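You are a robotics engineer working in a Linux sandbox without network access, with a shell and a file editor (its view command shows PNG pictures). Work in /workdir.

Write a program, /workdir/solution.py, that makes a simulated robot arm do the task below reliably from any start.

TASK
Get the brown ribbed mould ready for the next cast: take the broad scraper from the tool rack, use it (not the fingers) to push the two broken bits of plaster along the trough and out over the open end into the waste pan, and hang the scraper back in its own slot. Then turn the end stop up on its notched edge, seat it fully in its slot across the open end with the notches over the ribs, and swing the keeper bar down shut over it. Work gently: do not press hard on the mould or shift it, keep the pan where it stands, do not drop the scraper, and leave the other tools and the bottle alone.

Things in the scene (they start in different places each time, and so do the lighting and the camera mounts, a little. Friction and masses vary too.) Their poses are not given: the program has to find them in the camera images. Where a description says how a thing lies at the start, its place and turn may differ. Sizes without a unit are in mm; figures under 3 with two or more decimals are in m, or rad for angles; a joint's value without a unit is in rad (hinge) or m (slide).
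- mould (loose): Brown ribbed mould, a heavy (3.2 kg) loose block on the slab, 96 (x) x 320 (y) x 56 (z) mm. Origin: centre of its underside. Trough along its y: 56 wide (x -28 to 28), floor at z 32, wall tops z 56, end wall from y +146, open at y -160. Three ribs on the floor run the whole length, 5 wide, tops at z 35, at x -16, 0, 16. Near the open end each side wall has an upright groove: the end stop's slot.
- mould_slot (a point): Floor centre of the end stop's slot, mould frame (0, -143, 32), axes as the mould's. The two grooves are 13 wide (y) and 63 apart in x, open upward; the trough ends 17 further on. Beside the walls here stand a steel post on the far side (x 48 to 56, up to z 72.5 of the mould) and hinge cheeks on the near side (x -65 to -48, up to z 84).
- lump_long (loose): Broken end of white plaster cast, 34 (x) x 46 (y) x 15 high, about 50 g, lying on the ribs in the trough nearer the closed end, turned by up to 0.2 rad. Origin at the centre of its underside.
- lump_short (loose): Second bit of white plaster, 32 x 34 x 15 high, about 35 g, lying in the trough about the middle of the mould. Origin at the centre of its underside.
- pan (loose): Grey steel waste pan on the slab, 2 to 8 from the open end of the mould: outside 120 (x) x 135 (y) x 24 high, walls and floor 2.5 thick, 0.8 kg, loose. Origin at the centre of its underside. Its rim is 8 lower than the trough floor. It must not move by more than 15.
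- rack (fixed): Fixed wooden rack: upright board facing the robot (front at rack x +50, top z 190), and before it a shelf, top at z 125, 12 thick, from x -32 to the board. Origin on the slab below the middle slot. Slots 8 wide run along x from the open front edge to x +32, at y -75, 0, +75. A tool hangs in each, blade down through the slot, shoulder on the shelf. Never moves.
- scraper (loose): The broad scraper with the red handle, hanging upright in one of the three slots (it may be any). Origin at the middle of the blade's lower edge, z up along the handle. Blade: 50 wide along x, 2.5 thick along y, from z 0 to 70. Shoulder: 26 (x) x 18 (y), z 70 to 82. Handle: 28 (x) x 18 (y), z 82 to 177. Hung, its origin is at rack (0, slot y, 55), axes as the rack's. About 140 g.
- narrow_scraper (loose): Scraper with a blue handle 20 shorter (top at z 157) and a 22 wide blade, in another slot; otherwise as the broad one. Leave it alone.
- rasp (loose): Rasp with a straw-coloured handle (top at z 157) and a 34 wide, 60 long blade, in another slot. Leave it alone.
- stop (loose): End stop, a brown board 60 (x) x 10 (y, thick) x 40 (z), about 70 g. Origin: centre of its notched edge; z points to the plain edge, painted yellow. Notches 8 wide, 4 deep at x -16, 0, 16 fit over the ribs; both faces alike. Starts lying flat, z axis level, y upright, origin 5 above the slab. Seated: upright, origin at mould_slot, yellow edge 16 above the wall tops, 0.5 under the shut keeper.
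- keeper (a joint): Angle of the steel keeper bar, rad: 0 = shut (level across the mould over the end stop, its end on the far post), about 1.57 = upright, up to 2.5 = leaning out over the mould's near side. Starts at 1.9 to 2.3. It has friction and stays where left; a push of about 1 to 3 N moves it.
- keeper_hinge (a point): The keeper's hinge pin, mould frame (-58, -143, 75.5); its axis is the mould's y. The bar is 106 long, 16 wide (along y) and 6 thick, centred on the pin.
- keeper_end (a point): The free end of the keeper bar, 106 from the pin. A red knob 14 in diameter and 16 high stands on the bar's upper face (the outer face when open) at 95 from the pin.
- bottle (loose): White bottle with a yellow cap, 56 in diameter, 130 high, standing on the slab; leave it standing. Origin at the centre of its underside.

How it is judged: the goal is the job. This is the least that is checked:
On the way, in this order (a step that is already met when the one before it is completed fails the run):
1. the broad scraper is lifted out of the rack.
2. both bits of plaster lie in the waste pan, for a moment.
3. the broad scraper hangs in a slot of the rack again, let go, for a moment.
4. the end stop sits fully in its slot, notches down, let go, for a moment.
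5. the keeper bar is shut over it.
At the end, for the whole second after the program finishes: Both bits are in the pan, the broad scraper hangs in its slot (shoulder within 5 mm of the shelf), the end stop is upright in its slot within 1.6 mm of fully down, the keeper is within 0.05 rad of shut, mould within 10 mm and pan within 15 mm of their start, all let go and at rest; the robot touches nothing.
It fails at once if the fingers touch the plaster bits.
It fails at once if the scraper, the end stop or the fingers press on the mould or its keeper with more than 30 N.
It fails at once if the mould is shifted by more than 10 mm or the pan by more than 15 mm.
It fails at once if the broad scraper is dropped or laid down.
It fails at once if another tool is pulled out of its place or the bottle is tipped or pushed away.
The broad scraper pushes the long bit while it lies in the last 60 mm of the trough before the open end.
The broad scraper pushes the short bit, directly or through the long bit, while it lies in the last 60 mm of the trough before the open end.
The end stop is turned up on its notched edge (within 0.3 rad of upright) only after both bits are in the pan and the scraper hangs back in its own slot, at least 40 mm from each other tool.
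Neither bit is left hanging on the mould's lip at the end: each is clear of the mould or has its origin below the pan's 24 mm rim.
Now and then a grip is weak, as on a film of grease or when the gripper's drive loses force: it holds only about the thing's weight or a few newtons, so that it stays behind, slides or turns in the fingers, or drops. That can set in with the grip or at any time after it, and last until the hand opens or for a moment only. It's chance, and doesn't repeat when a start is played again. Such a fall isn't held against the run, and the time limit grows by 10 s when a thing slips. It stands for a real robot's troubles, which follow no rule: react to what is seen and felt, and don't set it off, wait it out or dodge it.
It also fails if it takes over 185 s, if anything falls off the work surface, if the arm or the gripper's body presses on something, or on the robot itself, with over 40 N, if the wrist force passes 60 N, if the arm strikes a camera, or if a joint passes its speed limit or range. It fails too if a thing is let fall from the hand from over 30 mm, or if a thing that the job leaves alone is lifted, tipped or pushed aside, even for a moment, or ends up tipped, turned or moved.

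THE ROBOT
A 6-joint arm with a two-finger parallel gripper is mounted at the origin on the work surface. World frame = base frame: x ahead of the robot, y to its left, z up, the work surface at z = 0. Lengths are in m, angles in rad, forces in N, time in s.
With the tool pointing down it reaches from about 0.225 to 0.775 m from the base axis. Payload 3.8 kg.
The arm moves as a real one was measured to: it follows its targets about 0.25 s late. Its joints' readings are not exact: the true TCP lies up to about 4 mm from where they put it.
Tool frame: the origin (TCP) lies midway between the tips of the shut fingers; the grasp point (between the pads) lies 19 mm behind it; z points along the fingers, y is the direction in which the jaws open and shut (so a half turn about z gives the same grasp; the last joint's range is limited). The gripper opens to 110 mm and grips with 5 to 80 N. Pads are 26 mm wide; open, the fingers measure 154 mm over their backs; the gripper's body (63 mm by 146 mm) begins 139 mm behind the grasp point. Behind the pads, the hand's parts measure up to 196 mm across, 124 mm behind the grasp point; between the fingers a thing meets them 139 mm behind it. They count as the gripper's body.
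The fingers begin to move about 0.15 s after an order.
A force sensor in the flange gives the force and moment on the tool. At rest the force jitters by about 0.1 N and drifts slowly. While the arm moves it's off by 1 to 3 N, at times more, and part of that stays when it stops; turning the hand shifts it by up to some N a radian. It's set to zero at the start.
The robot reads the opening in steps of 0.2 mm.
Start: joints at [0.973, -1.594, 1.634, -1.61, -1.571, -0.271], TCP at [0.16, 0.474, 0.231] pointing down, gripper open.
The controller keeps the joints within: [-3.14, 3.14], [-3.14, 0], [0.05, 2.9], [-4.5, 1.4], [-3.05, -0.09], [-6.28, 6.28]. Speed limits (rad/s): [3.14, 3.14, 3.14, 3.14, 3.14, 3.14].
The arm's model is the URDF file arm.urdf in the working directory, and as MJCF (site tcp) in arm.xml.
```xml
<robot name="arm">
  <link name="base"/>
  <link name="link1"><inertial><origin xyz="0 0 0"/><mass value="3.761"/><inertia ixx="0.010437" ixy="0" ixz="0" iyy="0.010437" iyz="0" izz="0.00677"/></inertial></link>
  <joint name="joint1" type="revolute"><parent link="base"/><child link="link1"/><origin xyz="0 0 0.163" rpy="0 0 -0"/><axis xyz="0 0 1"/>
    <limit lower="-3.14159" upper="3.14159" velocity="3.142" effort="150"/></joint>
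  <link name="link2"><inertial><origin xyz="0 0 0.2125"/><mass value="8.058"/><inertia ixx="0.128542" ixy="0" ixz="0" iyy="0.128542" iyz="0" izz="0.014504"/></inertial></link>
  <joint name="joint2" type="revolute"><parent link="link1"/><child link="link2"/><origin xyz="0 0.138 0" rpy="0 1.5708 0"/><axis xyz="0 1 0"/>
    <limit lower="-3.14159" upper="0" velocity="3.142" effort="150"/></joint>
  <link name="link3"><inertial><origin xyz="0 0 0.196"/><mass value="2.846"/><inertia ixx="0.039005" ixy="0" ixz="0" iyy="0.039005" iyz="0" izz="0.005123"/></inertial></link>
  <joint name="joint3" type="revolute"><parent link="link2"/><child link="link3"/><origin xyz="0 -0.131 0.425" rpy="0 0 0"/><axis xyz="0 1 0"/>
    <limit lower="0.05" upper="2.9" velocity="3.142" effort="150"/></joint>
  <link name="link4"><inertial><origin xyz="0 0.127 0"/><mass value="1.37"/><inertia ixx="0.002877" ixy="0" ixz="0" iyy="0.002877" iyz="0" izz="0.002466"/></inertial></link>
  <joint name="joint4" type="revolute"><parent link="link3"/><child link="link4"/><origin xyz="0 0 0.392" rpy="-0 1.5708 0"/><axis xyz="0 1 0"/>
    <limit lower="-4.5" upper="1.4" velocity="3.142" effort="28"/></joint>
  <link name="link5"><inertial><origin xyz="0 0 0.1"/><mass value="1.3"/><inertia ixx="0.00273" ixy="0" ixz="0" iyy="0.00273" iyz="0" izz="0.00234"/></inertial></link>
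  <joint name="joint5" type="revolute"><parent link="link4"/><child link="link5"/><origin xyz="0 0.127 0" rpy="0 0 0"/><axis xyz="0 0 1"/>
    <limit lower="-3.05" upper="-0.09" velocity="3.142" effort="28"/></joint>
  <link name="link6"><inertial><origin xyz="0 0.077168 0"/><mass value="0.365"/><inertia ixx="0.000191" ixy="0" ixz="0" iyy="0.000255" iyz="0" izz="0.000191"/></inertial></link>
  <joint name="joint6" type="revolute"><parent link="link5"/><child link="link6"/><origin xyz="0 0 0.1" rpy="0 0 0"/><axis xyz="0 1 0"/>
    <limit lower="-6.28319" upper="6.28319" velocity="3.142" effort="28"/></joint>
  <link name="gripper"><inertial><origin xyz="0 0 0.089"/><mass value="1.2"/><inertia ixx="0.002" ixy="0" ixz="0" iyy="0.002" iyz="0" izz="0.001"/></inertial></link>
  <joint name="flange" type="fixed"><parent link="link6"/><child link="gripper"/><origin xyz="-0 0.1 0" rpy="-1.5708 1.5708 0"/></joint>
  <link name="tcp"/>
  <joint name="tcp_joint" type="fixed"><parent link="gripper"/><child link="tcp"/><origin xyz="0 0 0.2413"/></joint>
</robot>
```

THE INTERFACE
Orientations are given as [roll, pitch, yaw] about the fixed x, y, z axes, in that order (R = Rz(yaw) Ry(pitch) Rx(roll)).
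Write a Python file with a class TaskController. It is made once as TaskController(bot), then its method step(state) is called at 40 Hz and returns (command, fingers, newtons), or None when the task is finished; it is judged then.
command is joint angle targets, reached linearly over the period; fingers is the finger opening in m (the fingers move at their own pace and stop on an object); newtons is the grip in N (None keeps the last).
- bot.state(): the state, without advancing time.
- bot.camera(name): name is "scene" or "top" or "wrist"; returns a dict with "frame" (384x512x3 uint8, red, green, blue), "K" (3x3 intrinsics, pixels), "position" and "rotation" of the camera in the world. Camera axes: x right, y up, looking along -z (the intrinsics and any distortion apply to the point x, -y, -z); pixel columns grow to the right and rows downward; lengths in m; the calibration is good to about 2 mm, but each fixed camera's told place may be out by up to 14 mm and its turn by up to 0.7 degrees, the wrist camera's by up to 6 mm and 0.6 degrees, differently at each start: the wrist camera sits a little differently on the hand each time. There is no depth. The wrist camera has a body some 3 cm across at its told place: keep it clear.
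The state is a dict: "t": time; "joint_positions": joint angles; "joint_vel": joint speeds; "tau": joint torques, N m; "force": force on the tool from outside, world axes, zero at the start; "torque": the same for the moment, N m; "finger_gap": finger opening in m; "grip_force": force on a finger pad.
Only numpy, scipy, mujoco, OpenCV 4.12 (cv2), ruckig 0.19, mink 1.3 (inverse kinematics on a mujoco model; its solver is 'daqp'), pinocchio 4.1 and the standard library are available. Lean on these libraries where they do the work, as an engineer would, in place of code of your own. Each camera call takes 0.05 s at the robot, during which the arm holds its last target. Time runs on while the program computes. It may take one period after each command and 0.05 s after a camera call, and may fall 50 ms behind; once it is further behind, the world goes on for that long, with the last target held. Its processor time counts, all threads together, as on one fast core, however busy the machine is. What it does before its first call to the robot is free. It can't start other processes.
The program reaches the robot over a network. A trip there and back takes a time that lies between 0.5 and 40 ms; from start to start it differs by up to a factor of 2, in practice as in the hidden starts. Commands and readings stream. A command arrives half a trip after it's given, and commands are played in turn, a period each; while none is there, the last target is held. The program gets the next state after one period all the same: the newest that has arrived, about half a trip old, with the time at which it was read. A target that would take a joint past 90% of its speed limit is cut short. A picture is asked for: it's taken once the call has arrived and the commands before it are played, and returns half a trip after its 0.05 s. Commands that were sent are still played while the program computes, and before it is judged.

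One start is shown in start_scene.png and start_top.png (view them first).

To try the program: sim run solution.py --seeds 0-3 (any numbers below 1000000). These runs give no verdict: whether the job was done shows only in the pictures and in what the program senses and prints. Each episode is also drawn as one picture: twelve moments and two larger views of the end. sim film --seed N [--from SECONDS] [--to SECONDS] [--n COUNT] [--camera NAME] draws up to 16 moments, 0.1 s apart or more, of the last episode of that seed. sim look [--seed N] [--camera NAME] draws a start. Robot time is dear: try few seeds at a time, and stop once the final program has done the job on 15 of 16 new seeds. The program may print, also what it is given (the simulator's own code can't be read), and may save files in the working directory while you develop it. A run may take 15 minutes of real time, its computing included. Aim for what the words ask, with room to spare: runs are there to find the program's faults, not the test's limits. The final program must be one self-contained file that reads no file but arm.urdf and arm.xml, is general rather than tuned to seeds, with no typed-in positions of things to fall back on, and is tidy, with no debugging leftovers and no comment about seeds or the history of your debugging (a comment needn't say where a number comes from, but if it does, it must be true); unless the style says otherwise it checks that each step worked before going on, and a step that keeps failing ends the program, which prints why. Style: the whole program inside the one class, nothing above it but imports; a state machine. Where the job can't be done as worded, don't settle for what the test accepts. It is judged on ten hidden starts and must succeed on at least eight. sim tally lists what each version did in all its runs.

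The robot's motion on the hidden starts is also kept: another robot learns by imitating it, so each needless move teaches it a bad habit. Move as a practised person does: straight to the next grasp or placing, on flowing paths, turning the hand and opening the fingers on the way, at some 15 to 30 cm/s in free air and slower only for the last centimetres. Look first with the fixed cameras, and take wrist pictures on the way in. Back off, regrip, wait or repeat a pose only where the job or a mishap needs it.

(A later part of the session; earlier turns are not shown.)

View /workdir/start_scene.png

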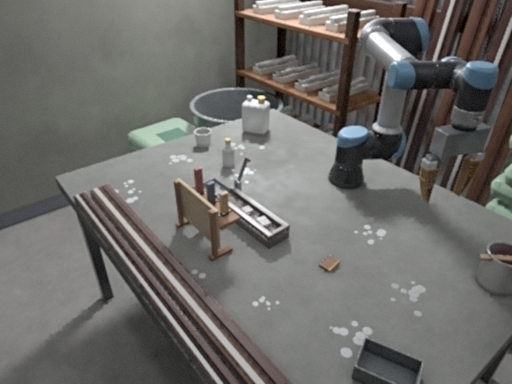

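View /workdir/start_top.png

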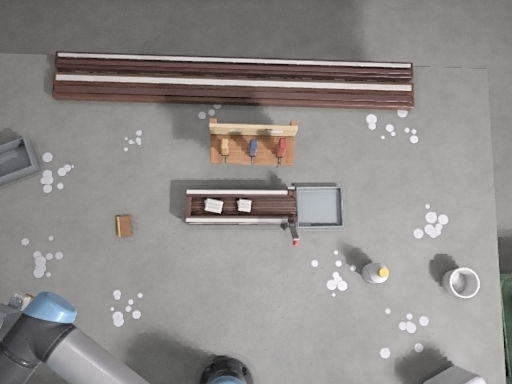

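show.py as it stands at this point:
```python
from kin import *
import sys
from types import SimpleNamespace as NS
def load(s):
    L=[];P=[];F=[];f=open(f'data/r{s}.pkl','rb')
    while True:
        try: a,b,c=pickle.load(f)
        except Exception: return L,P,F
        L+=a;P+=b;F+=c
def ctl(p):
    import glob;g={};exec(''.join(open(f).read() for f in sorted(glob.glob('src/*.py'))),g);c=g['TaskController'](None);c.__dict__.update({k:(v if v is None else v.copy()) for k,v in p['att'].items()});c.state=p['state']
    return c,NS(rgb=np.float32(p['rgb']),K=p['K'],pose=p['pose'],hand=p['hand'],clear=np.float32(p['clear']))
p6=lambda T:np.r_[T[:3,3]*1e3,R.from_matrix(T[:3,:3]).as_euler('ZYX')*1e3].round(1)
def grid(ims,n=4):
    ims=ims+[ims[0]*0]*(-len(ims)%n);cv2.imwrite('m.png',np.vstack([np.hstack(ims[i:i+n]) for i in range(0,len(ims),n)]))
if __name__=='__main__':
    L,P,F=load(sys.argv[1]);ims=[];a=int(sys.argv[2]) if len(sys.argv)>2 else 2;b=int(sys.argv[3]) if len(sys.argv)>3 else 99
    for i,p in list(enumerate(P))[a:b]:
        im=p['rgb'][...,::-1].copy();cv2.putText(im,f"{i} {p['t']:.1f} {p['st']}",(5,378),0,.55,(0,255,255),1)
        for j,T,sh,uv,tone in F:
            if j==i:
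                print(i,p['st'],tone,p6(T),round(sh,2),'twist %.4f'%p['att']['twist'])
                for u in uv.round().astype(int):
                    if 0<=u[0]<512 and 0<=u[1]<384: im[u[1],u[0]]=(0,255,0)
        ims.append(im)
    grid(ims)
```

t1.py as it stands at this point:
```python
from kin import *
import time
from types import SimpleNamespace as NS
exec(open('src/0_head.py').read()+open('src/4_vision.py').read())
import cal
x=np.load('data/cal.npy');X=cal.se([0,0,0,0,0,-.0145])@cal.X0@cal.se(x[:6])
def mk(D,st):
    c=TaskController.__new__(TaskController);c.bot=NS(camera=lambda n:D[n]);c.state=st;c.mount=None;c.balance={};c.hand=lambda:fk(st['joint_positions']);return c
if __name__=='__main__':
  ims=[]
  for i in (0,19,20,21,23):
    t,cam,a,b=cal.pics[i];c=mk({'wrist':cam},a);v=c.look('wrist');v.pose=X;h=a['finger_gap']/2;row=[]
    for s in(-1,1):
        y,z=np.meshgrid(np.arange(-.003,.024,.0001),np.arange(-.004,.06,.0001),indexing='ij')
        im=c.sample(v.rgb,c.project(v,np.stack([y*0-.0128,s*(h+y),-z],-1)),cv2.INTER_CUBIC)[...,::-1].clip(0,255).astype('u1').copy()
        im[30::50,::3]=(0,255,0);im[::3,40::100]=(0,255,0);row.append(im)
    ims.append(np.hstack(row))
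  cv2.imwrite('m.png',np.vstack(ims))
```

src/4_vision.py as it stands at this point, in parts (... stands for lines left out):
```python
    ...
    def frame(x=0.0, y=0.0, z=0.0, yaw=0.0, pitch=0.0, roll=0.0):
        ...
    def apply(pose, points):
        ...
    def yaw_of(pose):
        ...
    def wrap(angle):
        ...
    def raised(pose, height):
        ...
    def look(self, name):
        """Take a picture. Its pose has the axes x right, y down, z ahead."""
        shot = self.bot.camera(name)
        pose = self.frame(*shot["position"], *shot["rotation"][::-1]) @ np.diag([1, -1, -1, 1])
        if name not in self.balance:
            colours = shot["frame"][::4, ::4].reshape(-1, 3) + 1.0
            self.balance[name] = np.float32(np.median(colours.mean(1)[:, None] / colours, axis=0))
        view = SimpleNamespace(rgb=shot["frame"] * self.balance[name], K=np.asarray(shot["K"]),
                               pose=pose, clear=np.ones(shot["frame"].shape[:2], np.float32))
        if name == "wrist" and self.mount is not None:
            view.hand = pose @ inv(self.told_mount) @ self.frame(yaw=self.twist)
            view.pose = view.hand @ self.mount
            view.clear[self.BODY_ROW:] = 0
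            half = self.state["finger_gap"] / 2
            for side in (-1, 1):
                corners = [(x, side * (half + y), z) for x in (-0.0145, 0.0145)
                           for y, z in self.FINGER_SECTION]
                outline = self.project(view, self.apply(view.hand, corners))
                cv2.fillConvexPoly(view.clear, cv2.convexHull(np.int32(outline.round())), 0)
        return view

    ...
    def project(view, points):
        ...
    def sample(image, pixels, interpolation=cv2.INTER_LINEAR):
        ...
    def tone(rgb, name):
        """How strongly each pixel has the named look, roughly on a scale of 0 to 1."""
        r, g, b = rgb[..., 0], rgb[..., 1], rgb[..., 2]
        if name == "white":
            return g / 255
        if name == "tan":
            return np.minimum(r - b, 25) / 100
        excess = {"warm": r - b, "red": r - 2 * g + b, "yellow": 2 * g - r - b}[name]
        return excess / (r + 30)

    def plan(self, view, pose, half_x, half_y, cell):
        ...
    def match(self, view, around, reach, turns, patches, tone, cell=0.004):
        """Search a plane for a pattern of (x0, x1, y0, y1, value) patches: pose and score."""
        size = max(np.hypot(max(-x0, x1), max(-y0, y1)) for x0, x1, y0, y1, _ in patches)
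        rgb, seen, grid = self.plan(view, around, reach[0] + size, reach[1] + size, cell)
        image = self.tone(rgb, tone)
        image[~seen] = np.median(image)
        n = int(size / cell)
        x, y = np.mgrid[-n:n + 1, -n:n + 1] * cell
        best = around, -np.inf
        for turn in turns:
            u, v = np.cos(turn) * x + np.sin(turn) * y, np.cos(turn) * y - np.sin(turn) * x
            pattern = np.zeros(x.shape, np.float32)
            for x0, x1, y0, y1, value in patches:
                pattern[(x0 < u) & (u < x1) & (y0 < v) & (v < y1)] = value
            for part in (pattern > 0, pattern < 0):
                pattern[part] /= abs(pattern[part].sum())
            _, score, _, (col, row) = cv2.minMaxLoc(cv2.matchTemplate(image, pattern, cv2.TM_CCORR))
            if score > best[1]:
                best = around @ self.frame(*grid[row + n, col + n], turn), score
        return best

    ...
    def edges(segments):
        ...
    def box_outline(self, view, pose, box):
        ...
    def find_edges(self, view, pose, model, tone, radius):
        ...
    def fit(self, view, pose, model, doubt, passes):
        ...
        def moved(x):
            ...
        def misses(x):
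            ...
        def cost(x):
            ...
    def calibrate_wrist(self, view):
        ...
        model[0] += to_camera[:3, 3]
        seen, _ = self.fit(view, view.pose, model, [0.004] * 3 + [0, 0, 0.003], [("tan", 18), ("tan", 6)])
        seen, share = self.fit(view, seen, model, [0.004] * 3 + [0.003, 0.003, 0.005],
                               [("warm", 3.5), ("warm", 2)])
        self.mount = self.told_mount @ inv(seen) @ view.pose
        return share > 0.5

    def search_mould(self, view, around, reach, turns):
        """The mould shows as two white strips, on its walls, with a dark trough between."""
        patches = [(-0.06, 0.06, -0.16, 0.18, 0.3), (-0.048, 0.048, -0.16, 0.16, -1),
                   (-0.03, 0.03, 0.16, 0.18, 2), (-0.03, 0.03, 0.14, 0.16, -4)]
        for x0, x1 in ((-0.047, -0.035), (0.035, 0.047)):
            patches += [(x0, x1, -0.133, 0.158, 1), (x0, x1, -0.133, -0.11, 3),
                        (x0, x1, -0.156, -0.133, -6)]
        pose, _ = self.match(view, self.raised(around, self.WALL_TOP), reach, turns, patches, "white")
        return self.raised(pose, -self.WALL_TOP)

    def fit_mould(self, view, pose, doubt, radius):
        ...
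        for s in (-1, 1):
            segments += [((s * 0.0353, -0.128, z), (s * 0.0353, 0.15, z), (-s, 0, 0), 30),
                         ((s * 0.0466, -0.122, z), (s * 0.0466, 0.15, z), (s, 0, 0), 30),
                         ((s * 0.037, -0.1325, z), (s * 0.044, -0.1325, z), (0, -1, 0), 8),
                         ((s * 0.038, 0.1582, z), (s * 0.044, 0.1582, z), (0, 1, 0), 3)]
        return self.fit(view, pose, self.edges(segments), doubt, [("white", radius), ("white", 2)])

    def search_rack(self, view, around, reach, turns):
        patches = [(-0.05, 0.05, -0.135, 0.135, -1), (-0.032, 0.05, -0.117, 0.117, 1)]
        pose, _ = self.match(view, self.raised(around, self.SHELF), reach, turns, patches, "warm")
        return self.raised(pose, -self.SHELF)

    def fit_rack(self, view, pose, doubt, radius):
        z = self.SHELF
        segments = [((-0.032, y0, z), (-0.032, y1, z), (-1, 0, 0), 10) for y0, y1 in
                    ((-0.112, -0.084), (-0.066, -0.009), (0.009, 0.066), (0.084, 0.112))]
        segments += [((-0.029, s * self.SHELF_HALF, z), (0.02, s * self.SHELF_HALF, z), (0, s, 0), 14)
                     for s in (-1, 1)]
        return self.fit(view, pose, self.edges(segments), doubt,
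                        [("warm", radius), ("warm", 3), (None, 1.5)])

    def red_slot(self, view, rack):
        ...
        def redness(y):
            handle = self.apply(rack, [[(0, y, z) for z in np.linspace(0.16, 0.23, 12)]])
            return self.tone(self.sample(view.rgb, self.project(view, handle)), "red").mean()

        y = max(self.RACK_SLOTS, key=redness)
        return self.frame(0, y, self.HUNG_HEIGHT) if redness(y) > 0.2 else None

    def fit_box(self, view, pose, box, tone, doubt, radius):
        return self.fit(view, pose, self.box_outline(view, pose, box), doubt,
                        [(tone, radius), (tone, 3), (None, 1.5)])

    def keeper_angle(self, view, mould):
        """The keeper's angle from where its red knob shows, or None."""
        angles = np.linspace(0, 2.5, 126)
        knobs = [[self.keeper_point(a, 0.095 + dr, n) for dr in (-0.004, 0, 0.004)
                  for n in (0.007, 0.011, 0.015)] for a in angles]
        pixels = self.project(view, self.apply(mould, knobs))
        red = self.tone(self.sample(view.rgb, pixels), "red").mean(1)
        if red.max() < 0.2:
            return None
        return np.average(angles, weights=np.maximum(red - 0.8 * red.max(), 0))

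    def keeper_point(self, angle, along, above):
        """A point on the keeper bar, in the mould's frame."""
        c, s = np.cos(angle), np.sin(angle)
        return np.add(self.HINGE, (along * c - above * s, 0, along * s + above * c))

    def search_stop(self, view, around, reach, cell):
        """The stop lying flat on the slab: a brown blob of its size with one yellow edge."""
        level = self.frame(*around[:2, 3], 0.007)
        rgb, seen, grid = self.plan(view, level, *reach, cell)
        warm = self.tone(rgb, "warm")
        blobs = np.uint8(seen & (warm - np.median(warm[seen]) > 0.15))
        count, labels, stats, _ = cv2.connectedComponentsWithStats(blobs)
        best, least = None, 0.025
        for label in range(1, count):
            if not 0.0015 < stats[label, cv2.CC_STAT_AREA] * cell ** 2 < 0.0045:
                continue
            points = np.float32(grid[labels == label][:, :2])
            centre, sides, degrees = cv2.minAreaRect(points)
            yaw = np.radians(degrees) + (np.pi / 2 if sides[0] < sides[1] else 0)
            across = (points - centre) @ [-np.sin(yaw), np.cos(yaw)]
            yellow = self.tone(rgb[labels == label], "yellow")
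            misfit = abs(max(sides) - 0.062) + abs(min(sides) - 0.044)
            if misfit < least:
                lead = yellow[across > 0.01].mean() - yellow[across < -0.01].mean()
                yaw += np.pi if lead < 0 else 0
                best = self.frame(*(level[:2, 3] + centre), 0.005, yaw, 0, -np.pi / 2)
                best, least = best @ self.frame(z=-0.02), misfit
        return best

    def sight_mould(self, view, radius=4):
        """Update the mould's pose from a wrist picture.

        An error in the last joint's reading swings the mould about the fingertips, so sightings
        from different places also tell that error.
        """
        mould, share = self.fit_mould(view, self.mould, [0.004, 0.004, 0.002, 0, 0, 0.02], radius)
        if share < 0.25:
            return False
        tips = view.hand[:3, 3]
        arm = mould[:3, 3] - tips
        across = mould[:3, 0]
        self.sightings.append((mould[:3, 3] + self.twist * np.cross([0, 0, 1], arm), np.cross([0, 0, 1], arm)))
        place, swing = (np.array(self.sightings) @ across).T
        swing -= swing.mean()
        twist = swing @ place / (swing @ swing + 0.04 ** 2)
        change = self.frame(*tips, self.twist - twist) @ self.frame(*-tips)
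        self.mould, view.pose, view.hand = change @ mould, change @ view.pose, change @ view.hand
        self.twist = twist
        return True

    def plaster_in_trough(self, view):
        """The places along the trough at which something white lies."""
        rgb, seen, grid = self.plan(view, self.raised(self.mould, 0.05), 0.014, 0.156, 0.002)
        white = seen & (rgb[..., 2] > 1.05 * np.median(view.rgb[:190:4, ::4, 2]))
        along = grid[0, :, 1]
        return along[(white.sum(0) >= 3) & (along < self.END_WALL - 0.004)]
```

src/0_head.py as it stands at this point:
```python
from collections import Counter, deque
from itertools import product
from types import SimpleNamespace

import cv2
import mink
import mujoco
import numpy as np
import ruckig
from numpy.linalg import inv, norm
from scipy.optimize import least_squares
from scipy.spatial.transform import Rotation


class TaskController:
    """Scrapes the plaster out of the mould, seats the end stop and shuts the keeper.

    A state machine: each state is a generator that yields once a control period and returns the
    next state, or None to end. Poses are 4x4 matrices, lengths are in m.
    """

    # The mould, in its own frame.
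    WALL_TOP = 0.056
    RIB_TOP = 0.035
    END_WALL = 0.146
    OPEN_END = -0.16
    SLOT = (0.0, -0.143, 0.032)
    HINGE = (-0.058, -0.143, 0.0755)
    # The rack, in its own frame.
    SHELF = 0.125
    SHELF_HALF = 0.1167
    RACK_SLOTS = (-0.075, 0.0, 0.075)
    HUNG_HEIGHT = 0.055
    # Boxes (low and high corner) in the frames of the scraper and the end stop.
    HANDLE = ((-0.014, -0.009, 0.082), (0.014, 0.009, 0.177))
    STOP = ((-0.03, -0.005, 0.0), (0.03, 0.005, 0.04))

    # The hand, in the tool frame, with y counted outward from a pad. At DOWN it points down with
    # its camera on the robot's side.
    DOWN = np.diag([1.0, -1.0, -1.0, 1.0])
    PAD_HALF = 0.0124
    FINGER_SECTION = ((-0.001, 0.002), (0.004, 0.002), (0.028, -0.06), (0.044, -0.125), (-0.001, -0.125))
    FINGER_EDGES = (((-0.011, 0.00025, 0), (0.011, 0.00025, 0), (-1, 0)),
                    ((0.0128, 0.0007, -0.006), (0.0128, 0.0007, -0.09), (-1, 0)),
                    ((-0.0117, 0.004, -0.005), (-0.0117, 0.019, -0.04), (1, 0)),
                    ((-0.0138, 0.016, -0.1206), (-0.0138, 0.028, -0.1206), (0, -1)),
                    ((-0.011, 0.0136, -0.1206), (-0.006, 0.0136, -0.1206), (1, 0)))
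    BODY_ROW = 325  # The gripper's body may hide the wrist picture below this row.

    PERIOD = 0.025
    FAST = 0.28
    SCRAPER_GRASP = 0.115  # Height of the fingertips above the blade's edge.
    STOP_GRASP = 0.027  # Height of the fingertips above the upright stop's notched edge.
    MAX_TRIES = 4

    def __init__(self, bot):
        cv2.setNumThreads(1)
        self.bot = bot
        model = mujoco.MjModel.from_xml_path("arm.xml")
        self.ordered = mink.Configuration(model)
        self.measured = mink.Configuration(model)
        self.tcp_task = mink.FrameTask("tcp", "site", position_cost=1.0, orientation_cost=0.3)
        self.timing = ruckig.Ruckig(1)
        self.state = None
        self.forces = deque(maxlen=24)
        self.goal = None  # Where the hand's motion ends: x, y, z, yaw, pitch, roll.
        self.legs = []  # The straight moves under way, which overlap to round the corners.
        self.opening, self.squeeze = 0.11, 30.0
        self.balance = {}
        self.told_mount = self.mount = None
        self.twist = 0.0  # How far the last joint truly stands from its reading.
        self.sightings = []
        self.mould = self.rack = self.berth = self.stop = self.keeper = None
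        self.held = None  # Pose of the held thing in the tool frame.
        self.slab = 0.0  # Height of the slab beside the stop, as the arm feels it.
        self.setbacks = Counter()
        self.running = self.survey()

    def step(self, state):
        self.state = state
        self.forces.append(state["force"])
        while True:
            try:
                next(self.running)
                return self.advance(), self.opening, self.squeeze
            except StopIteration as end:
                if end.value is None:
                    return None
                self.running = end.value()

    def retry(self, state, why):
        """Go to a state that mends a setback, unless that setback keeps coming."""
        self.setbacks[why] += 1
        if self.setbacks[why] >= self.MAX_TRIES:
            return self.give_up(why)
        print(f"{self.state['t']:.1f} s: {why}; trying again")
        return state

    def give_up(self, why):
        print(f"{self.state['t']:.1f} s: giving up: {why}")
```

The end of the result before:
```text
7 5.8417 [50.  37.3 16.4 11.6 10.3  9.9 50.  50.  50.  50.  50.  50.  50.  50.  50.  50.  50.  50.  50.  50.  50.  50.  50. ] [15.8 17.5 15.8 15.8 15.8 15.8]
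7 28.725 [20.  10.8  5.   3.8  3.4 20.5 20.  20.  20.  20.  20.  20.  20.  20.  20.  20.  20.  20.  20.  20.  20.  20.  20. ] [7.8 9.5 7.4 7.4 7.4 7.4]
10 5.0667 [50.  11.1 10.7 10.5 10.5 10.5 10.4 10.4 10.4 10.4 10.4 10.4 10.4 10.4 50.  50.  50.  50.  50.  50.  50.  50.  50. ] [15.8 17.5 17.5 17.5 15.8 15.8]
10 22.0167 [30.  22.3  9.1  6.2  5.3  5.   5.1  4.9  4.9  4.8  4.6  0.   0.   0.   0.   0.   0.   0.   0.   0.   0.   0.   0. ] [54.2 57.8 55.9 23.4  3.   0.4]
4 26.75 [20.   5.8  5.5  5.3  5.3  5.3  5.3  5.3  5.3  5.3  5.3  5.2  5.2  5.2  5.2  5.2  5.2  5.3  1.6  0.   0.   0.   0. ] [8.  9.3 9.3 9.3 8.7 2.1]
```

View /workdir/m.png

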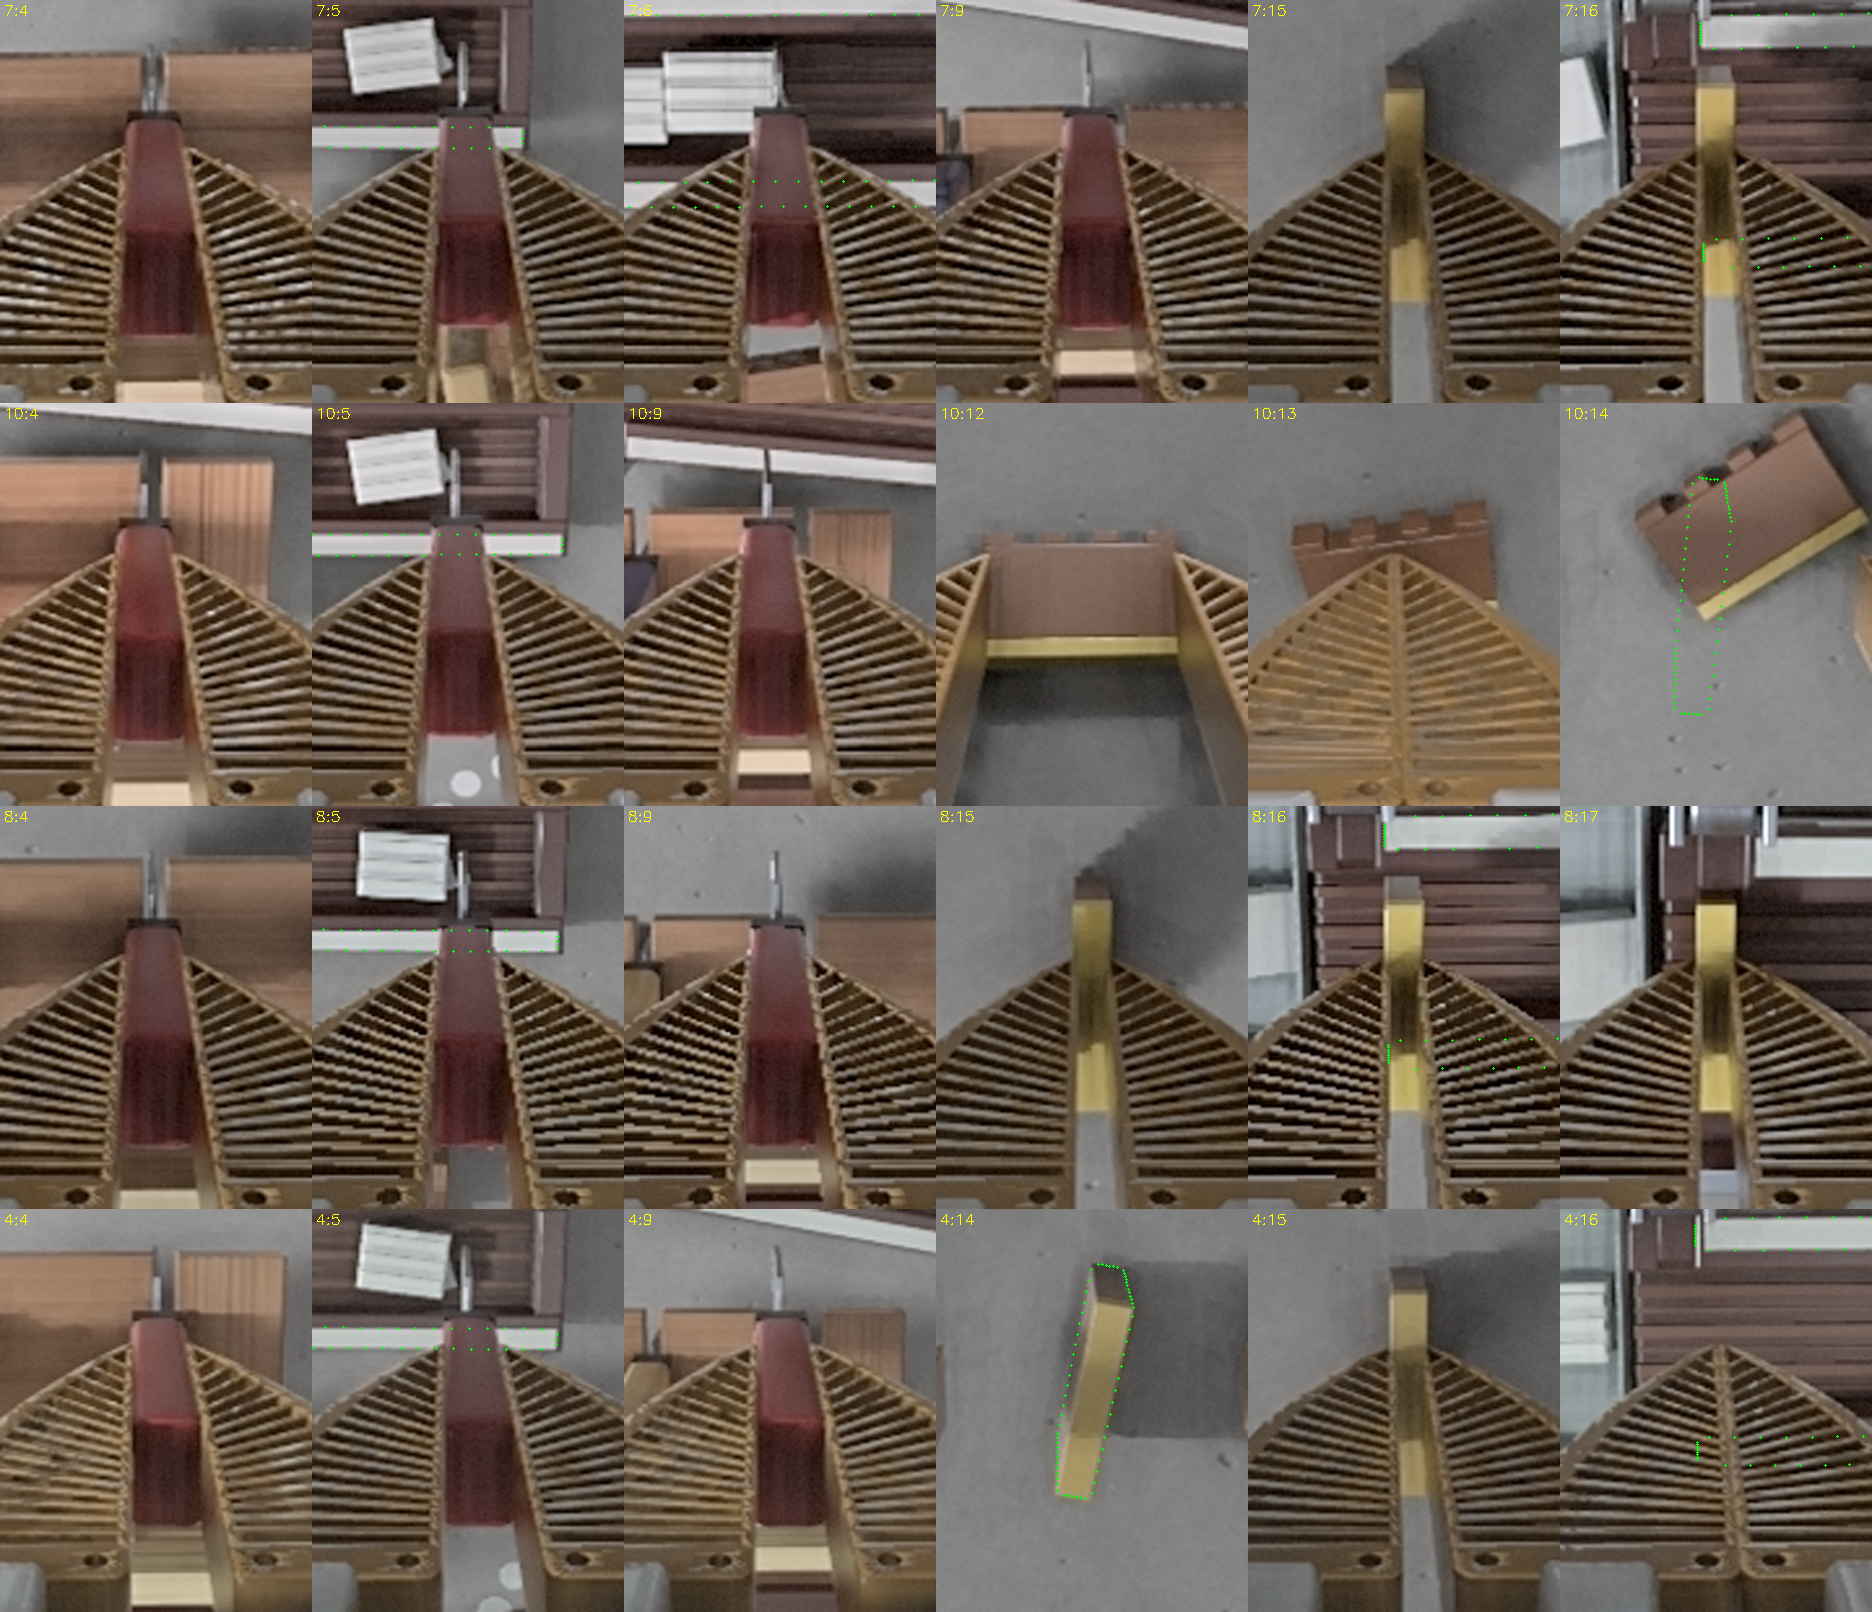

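```bash
cd /workdir; cat > t8.py <<'E'
from show import *
ims=[]
for s in (3,5,6):
    L,P,F=load(s);p=P[1];z=3;im=cv2.resize(p['rgb'][80:250,150:360,::-1],None,fx=z,fy=z,interpolation=cv2.INTER_CUBIC)
    for j,T,sh,uv,tone in F:
        if j==1:
            for u in (((uv-[150,80])+.5)*z-.5).round().astype(int): cv2.circle(im,tuple(map(int,u)),1,(0,255,0),-1)
    ims.append(im)
for s in (3,5,6):
    c,v=ctl(load(s)[1][1]);ims.append(cv2.resize(cv2.cvtColor(np.uint8((c.tone(v.rgb,'warm')*400+30).clip(0,255))[80:250,150:360],8),None,fx=3,fy=3))
grid(ims,3)
E
python t8.py
```

View /workdir/m.png

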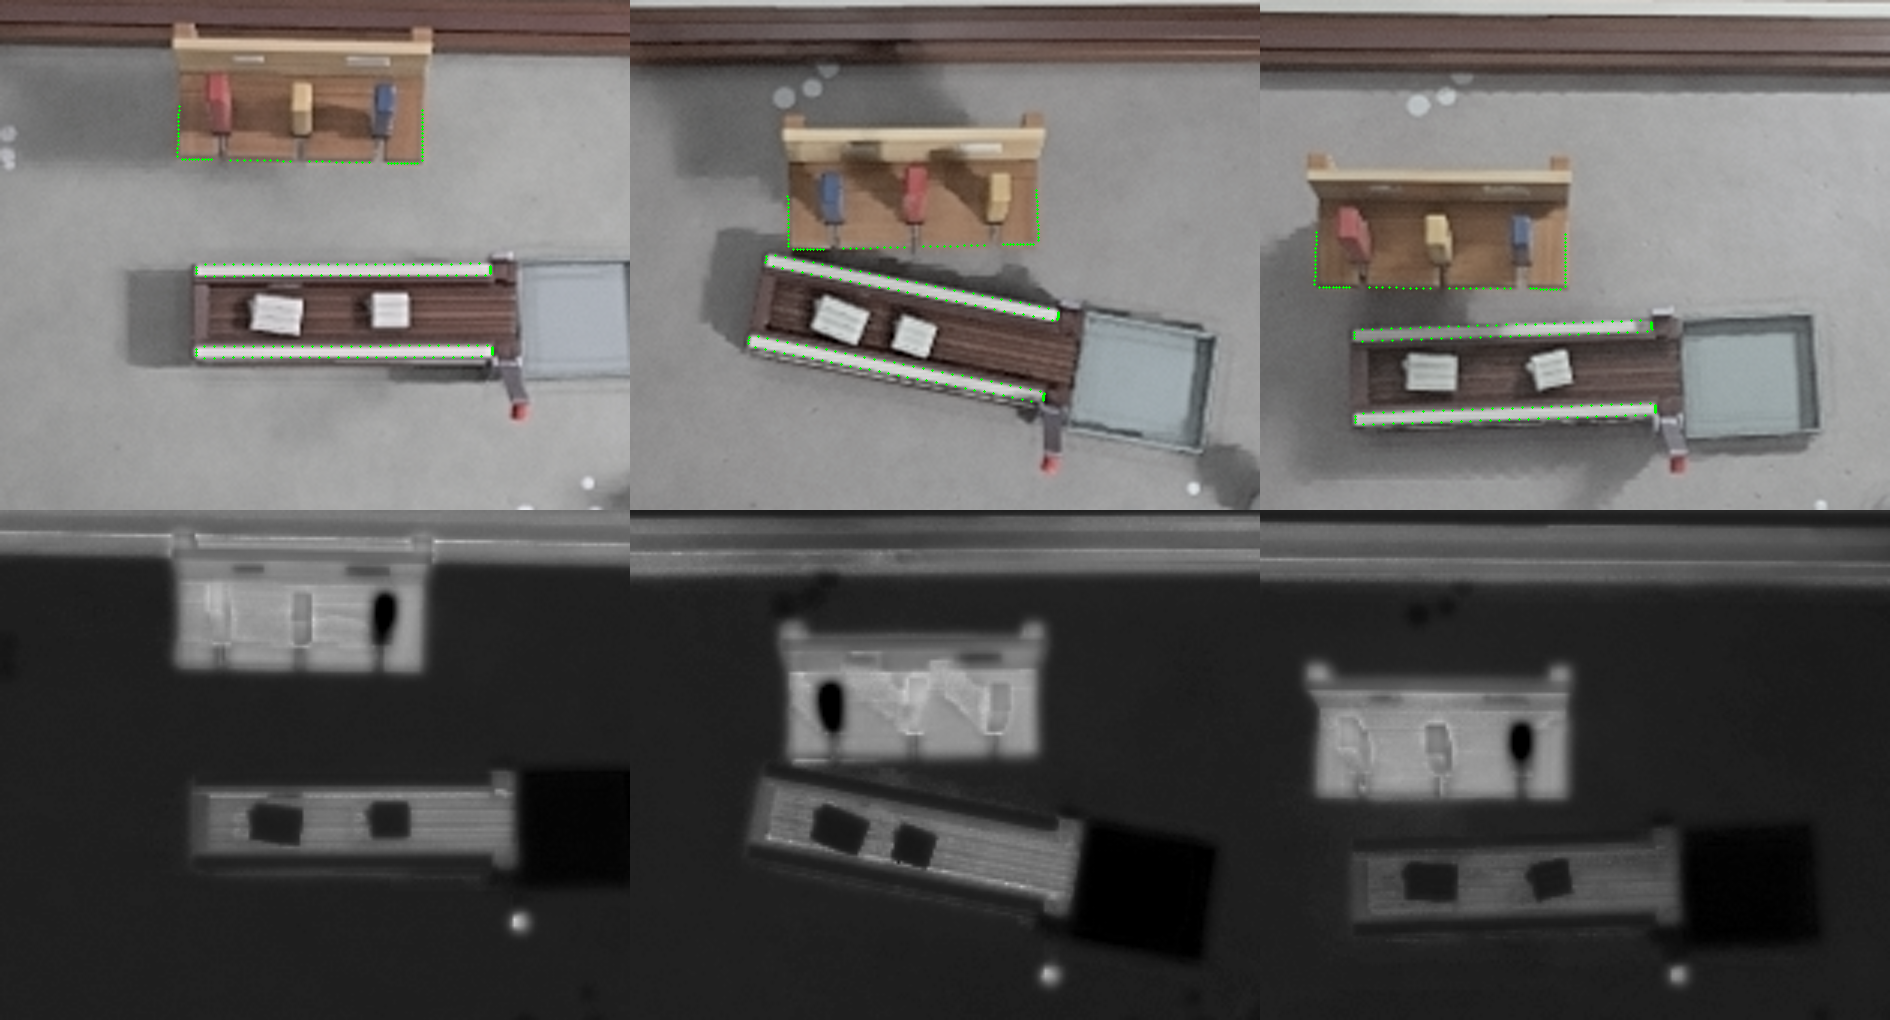

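```bash
cd /workdir; cat > t8.py <<'E'
from show import *
ims=[]
for i in(2,3):
  for s in (3,5,6,8):
    L,P,F=load(s);p=P[i];im=p['rgb'][...,::-1].copy()
    for j,T,sh,uv,tone in F:
        if j==i and tone=='white':
            for u in uv.round().astype(int): cv2.circle(im,tuple(map(int,u)),1,(0,255,0),-1)
    ims.append(im)
grid(ims,4)
E
python t8.py
```

View /workdir/m.png

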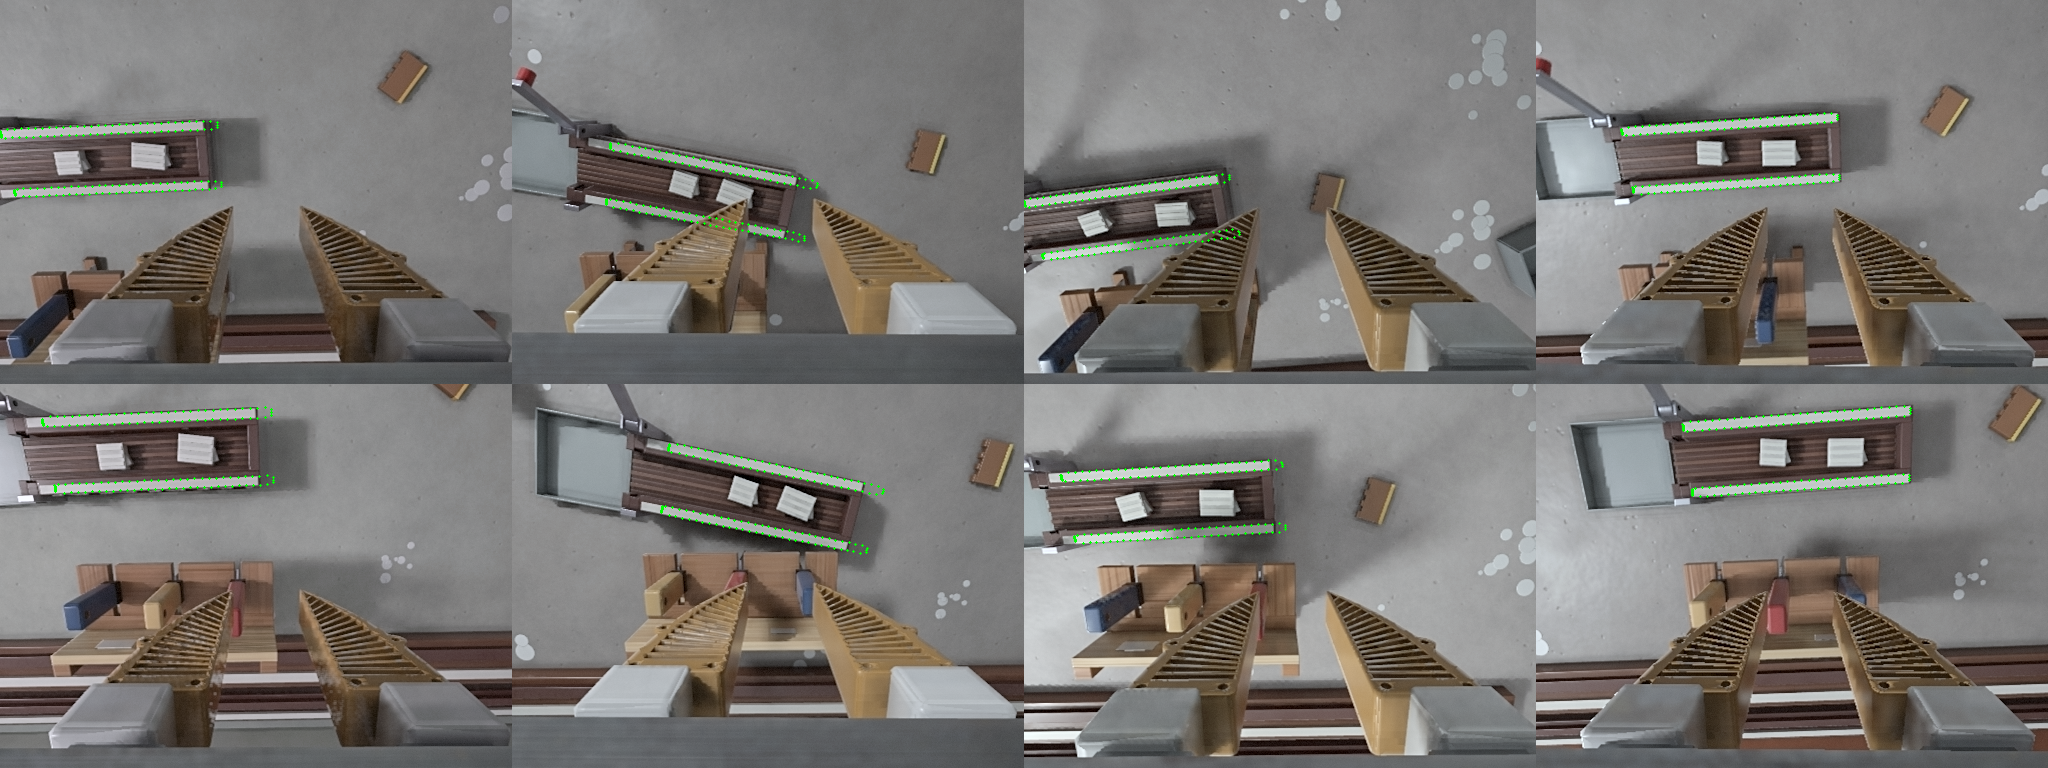

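```bash
cd /workdir; python - <<'E'
s=open('src/4_vision.py').read()
def rep(a,b,new):
    global s
    i=s.index(a);j=s.index(b,i) if b else len(s);s=s[:i]+new+s[j:]
rep("    def search_mould","    def search_rack",'''    def strip_edges(self):
        """The sides and the ends of the white strips on the mould's walls."""
        z, sides, ends = self.WALL_TOP, [], []
        for s in (-1, 1):
            sides += [((s * 0.0353, -0.128, z), (s * 0.0353, 0.15, z), (-s, 0, 0), 30),
                      ((s * 0.0466, -0.122, z), (s * 0.0466, 0.15, z), (s, 0, 0), 30)]
            ends += [((s * 0.037, -0.1325, z), (s * 0.043, -0.1325, z), (0, -1, 0), 8),
                     ((s * 0.038, 0.1582, z), (s * 0.044, 0.1582, z), (0, 1, 0), 4)]
        return sides, ends

    def search_mould(self, view, around, reach, turns):
        """The mould shows as two white strips with a dark trough between. None if it does not."""
        patches = [(-0.06, 0.06, -0.16, 0.18, 0.3), (-0.048, 0.048, -0.16, 0.16, -1),
                   (-0.03, 0.03, 0.16, 0.18, 2), (-0.03, 0.03, 0.14, 0.16, -4)]
        for x0, x1 in ((-0.047, -0.035), (0.035, 0.047)):
            patches += [(x0, x1, -0.133, 0.158, 1), (x0, x1, -0.133, -0.11, 3),
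                        (x0, x1, -0.156, -0.133, -6)]
        pose = self.match(view, self.raised(around, self.WALL_TOP), reach, turns, patches, "white")
        sides, ends = self.strip_edges()
        pose, side_share = self.fit(view, self.raised(pose, -self.WALL_TOP), self.edges(sides),
                                    [0.01, 0, 0, 0, 0, 0.05], [("white", 5), ("white", 2)])
        far = 0.045 * view.K[0, 0] / view.pose[2, 3]
        pose, end_share = self.fit(view, pose, self.edges(ends), [0, 0.05, 0, 0, 0, 0],
                                   [("white", far), ("white", 3)])
        return pose if side_share > 0.4 and end_share > 0.1 else None

''')
s=s.replace('''        pose, _ = self.match(view, self.raised(around, self.SHELF)''','''        pose = self.match(view, self.raised(around, self.SHELF)''')
s=s.replace("patches: pose and score.","patches; returns its pose.").replace("turn), score\n        return best\n","turn), score\n        return best[0]\n")
rep("    def fit_rack","    def fit_box",'''    def fit_rack(self, view, pose):
        """Refine the rack's pose on the ends and the front edge of its shelf, or None."""
        z, half = self.SHELF, self.SHELF_HALF
        ends = [((-0.029, s * half, z), (0.01, s * half, z), (0, s, 0), 14) for s in (-1, 1)]
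        front = [((-0.032, y0, z), (-0.032, y1, z), (-1, 0, 0), 10) for y0, y1 in
                 ((-0.112, -0.084), (-0.066, -0.009), (0.009, 0.066), (0.084, 0.112))]
        slots = [((-0.03, y + s * 0.004, z), (-0.022, y + s * 0.004, z), (0, -s, 0), 3)
                 for y in self.RACK_SLOTS for s in (-1, 1)]
        far = 0.015 * view.K[0, 0] / (view.pose[2, 3] - z)
        pose, _ = self.fit(view, pose, self.edges(ends + front), [0.02, 0.02, 0, 0, 0, 0.05],
                           [("warm", far), ("warm", 3)])
        pose, share = self.fit(view, pose, self.edges(ends + front + slots),
                               [0.002, 0.002, 0, 0, 0, 0.02], [(None, 1.5)])
        return pose if share > 0.4 else None

    def hangs_at(self, view, pose):
        """Whether the red handle shows where it would with the scraper at a pose."""
        handle = [[(0, 0, z) for z in np.linspace(0.11, 0.177, 12)]]
        pixels = self.project(view, self.apply(pose, handle))
        return np.sum(self.tone(self.sample(view.rgb, pixels), "red") > 0.25) >= 4

''')
rep("    def fit_box","    def keeper_angle",'''    def fit_stop(self, view, pose, radius=6):
        """Refine the pose of the stop, lying or standing on the slab, on its outline."""
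        upright = pose[2, 2] > 0.5
        doubt = [0.005, 0.005, 0, 0, 0, 0.1] if upright else [0.005, 0, 0.005, 0, 0.1, 0]
        return self.fit(view, pose, self.box_outline(view, pose, self.STOP), doubt,
                        [("tan", radius), ("tan", 3), (None, 2)])

''')
rep("    def search_stop","    def sight_mould",'''    def find_patch(self, view, level, reach, tone, threshold, size):
        """The blob of a tone on a level plane that best fits a rectangle, or None.

        Returns its pose, with x along the long side.
        """
        cell = view.pose[2, 3] / view.K[0, 0]
        rgb, seen, grid = self.plan(view, level, *reach, cell)
        blobs = np.uint8(seen & (self.tone(rgb, tone) > threshold))
        best, least = None, 0.022
        for outline in cv2.findContours(blobs, cv2.RETR_LIST, cv2.CHAIN_APPROX_SIMPLE)[0]:
            centre, sides, degrees = cv2.minAreaRect(np.float32(grid[outline[:, 0, 1], outline[:, 0, 0], :2]))
            misfit = abs(max(sides) - size[0]) + abs(min(sides) - size[1])
            if misfit < least:
                yaw = np.radians(degrees) + (np.pi / 2 if sides[0] < sides[1] else 0)
                best, least = level @ self.frame(*centre, 0, yaw), misfit
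        return best

    def search_flat_stop(self, view, around, reach):
        """The stop lying on the slab: a brown blob of its size with one yellow edge, or None."""
        patch = self.find_patch(view, self.frame(*around[:2, 3], self.slab + 0.006), reach,
                                "warm", 0.15, (0.061, 0.043))
        if patch is None:
            return None
        rgb, _, _ = self.plan(view, patch, 0.024, 0.024, 0.002)
        yellow = self.tone(rgb, "yellow").mean(0)
        turn = 0 if yellow[-7:].max() > yellow[:7].max() else np.pi
        return patch @ self.frame(0, 0, -0.001, turn, 0, -np.pi / 2) @ self.frame(z=-0.02)

    def search_yellow_edge(self, view, around, reach, height):
        """The stop's yellow edge, taken to be at a height, turned as the mould if it can be."""
        edge = self.find_patch(view, self.frame(*around[:2, 3], height), reach,
                               "yellow", 0.07, (0.058, 0.008))
        if edge is not None and edge[:3, 0] @ self.mould[:3, 0] < 0:
            return edge @ self.frame(yaw=np.pi)
        return edge

    def see_in_hand(self, view, pose, marks, doubt):
        """Refine a held thing's pose in the tool frame on its two marks; None if they are gone."""
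        tone, near, far = marks
        between = SimpleNamespace(rgb=view.rgb, K=view.K, pose=self.mount, clear=np.ones_like(view.clear))
        rough, _ = self.fit(between, pose, self.edges([near, far]), np.multiply(doubt, 4), [(tone, 24)])
        pose, share = self.fit(between, rough, self.edges([near, far]), doubt, [(tone, 5), (tone, 3)])
        return pose if share > 0.55 else None

''')
s=s.replace('''    def sight_mould(self, view, radius=4):''','''    def sight_mould(self, view):''').replace('''        mould, share = self.fit_mould(view, self.mould, [0.004, 0.004, 0.002, 0, 0, 0.02], radius)
''','''        sides, ends = self.strip_edges()
        mould, _ = self.fit(view, self.mould, self.edges(sides), [0.004, 0, 0, 0, 0, 0.02], [("white", 5)])
        mould, share = self.fit(view, mould, self.edges(sides + ends),
                                [0.004, 0.004, 0.002, 0, 0, 0.02], [("white", 2.5), ("white", 2)])
''')
rep("        tips = view.hand[:3, 3]","        swing -=",'''        tips = view.hand[:3, 3]
        swing = np.cross([0, 0, 1], mould[:3, 3] - tips)
        self.sightings.append((mould[:3, 3] + self.twist * swing, swing))
        place, swing = (np.array(self.sightings) @ mould[:3, 0]).T
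''')
s=s.replace("0.04 ** 2","0.03 ** 2")
rep("    def plaster_in_trough",None,'''    def find_plaster(self, view, height, half_width, start, end):
        """The mould's y for each square 2 mm across that looks white, on a stretch of its axis."""
        middle = (start + end) / 2
        rgb, seen, grid = self.plan(view, self.mould @ self.frame(0, middle, height),
                                    half_width, end - middle, 0.002)
        bright = rgb[..., 0] > 0.7 * np.median(view.rgb[:190:4, ::4, 0])
        white = np.uint8(seen & bright & (abs(self.tone(rgb, "warm") - 0.03) < 0.05))
        return middle + grid[cv2.morphologyEx(white, cv2.MORPH_OPEN, np.ones((5, 5))) > 0][:, 1]
''')
s=s.replace('''                outline = self.project(view, self.apply(view.hand, corners))
                cv2.fillConvexPoly(view.clear, cv2.convexHull(np.int32(outline.round())), 0)
        return view
''','''                self.mask(view, self.apply(view.hand, corners))
        return view

    def mask(self, view, corners):
        """Leave out of a view what a convex thing with these corners covers."""
        outline = cv2.convexHull(np.int32(self.project(view, corners).round()))
        cv2.fillConvexPoly(view.clear, outline, 0)
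''')
rep('''        if name == "white":''',"    def plan",'''        tones = {"white": lambda: g / 255,
                 "tan": lambda: np.minimum(r - b, 25) / 100,
                 "warm": lambda: (r - b) / (r + 30),
                 "red": lambda: (r - 2 * g + b) / (r + 30),
                 "crimson": lambda: (r - 2 * g + b) / 100,
                 "yellow": lambda: (2 * g - r - b) / 200}
        return tones[name]()

''')
open('src/4_vision.py','w').write(s)
s=open('src/0_head.py').read()
rep("    # Boxes","\n    # The hand",'''    # The end stop's low and high corner, in its own frame.
    STOP = ((-0.03, -0.005, 0.0), (0.03, 0.005, 0.04))
    # A tone and the two edges where it ends, which the wrist camera sees on a held thing.
    SCRAPER_MARKS = ("crimson", ((-0.014, -0.004, 0.083), (-0.014, 0.004, 0.083), (-1, 0, 0), 9),
                     ((0.0135, -0.004, 0.176), (0.0135, 0.004, 0.176), (1, 0, 0), 9))
    STOP_MARKS = ("yellow", ((-0.03, -0.0025, 0.04), (-0.03, 0.0025, 0.04), (-1, 0, 0), 9),
                  ((0.03, -0.0025, 0.04), (0.03, 0.0025, 0.04), (1, 0, 0), 9))
''')
open('src/0_head.py','w').write(s)
E
cat > t9.py <<'E'
from show import *
from numpy.linalg import inv
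for s in range(2,11):
    L,P,F=load(s);c,v=ctl(P[1]);A=c.frame(.5);c.mould=m0=c.search_mould(v,A,(.2,.3),np.linspace(-.6,.6,25));r=c.fit_rack(v,c.search_rack(v,A,(.3,.4),np.linspace(-.3,.3,7)));st=c.search_flat_stop(v,A,(.3,.6));pl=c.find_plaster(v,.05,.014,-.158,.144)
    print('==',s,[c.hangs_at(v,r@c.frame(0,y,.055)) for y in c.RACK_SLOTS].index(True),p6(st)[:4],'plaster',len(pl),pl.max())
    c,v=ctl(P[2]);m=c.search_mould(v,m0,(.045,.045),[0]);r[:3,3]+=m[:3,3]-m0[:3,3];c,v=ctl(P[3]);c.mould=m;c.sight_mould(v);r2=c.fit_rack(v,r);pl=c.find_plaster(v,.05,.014,-.158,.144)
    print(p6(m0)[:4],p6(m)[:4],p6(c.mould)[:4],p6(r)[:4],p6(r2)[:4],len(pl),pl.max())
    if len(P)>9:
        c,v=ctl(P[8]);print('  left',len(c.find_plaster(v,.05,.014,-.158,.144)),'pan',len(c.find_plaster(v,.018,.045,-.285,-.168)))
        for ii,mk,db in(((4,5,6,7,8,9),c.SCRAPER_MARKS,[0,0,.02,0,.1,0]),((15,16,17),c.STOP_MARKS,[.002,0,0,0,0,0]),((15,16,17),c.STOP_MARKS,[.002,0,.01,0,0,0])):
            o=[]
            for i in ii:
                if i>=len(P):continue
                c,v=ctl(P[i]);h=c.held;mm=mk
                if len(ii)>3:
                    h=h@c.frame(z=.14);mm=(mk[0],*[(np.subtract(a,(0,0,.14)),np.subtract(b,(0,0,.14)),oo,n) for a,b,oo,n in mk[1:]])
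                T=c.see_in_hand(v,h,mm,db);o.append(None if T is None else str(p6(inv(h)@T)[[0,2,4]]))
            print('  ',*o)
E
python t9.py
```

```text
== 2 0 [411.7 316.9   5.  588. ] plaster 671 0.11299999999999999
[ 555.4  -33.6    0.  -195.7] [ 543.3  -34.3    0.  -172.2] [ 541.1  -35.5   -0.6 -171.7] [648.5 -53.    0.    2.9] [647.5 -52.    0.   20.8] 647 0.109
  left 0 pan 576
   [  0.    1.1 -20.8] [  0.    1.8 -29. ] [  0.    1.7 -29.1] [ 0.   1.5 -9.6] [-0.   1.4 -8. ] [  0.    1.6 -11.9]
   None [-0.1  0.   0. ] [0.2 0.  0. ]
   None [-0.1 -0.   0. ] [-1.   2.8  0. ]
== 3 2 [ 424.6  341.4    5.  -588. ] plaster 651 0.103
[542.  -87.1   0.   27.9] [545.4 -73.8   0.   44. ] [544.4 -75.7   0.1  43.7] [708.4 -14.3   0.    5.1] [707.  -13.8   0.   21.6] 633 0.10099999999999999
== 4 2 [ 447.3  423.5    5.  -141.9] plaster 649 0.10099999999999999
[ 548.4  -33.4    0.  -191. ] [ 564.  -32.    0. -161.] [ 562.3  -33.4   -0.2 -161.2] [ 669.2 -105.1    0.   -35.3] [ 669.9 -104.7    0.    20.8] 478 0.09899999999999999
  left 0 pan 0
   [ -0.    3.  -32.5] [  0.    2.6 -29.1] [ -0.    2.5 -28.2] [ -0.    1.8 -28.9] [  0.    1.6 -22. ] [ -0.    2.7 -34. ]
   None None None
   [-1.3  4.3  0. ] None None
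== 5 1 [ 488.2  312.6    5.  -218.7] plaster 649 0.10099999999999999
[ 529.4  -37.1    0.  -212.7] [ 534.3  -33.5    0.  -184.5] [ 533.2  -35.1   -0.1 -184.5] [633.1 -31.3   0.    9.6] [632.6 -30.4   0.   31.4] 35 0.012999999999999994
== 6 2 [ 495.1  280.5    5.  -245. ] plaster 726 0.111
[501.2 -15.6   0.   50.6] [509.5  -6.9   0.   63.6] [508.3  -8.5   0.   63. ] [609.   65.8   0.   11. ] [607.1  63.2   0.   21.1] 33 0.097
  left 0 pan 0
   [   0.3   10.1 -184.2] [ -0.    4.5 -35.4] [  0.    4.1 -46.3] [ -0.    4.4 -36.5] [  0.    3.6 -19.6] [  0.    3.8 -22.3]
  
  
== 7 1 [ 469.4  370.5    5.  -507.1] plaster 667 0.11699999999999999
[ 560.   -16.4    0.  -160.4] [ 562.8  -12.9    0.  -146.8] [ 561.4  -13.7   -0.4 -146.5] [673.4  24.1   0.  -15.1] [671.7  25.    0.   17.2] 620 0.11499999999999999
  left 0 pan 0
   [  0.    1.9 -30.7] [  0.   -2.5 -36.5] [  0.   -3.2 -22.6] [  0.   -2.4 -17. ] [  0.   -2.2 -18.7] [  0.   -2.2 -18.7]
   None [-2.4  0.   0. ] [-2.2  0.   0. ]
   None [-3.7  3.7  0. ] [-3.1  2.5  0. ]
== 8 1 [ 455.2  322.     5.  -540.4] plaster 146 0.10099999999999999
Traceback (most recent call last):
  File "/workdir/t9.py", line 7, in <module>
    print(p6(m0)[:4],p6(m)[:4],p6(c.mould)[:4],p6(r)[:4],p6(r2)[:4],len(pl),pl.max())
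                                                                            ~~~~~~^^
ValueError: zero-size array to reduction operation maximum which has no identity
```

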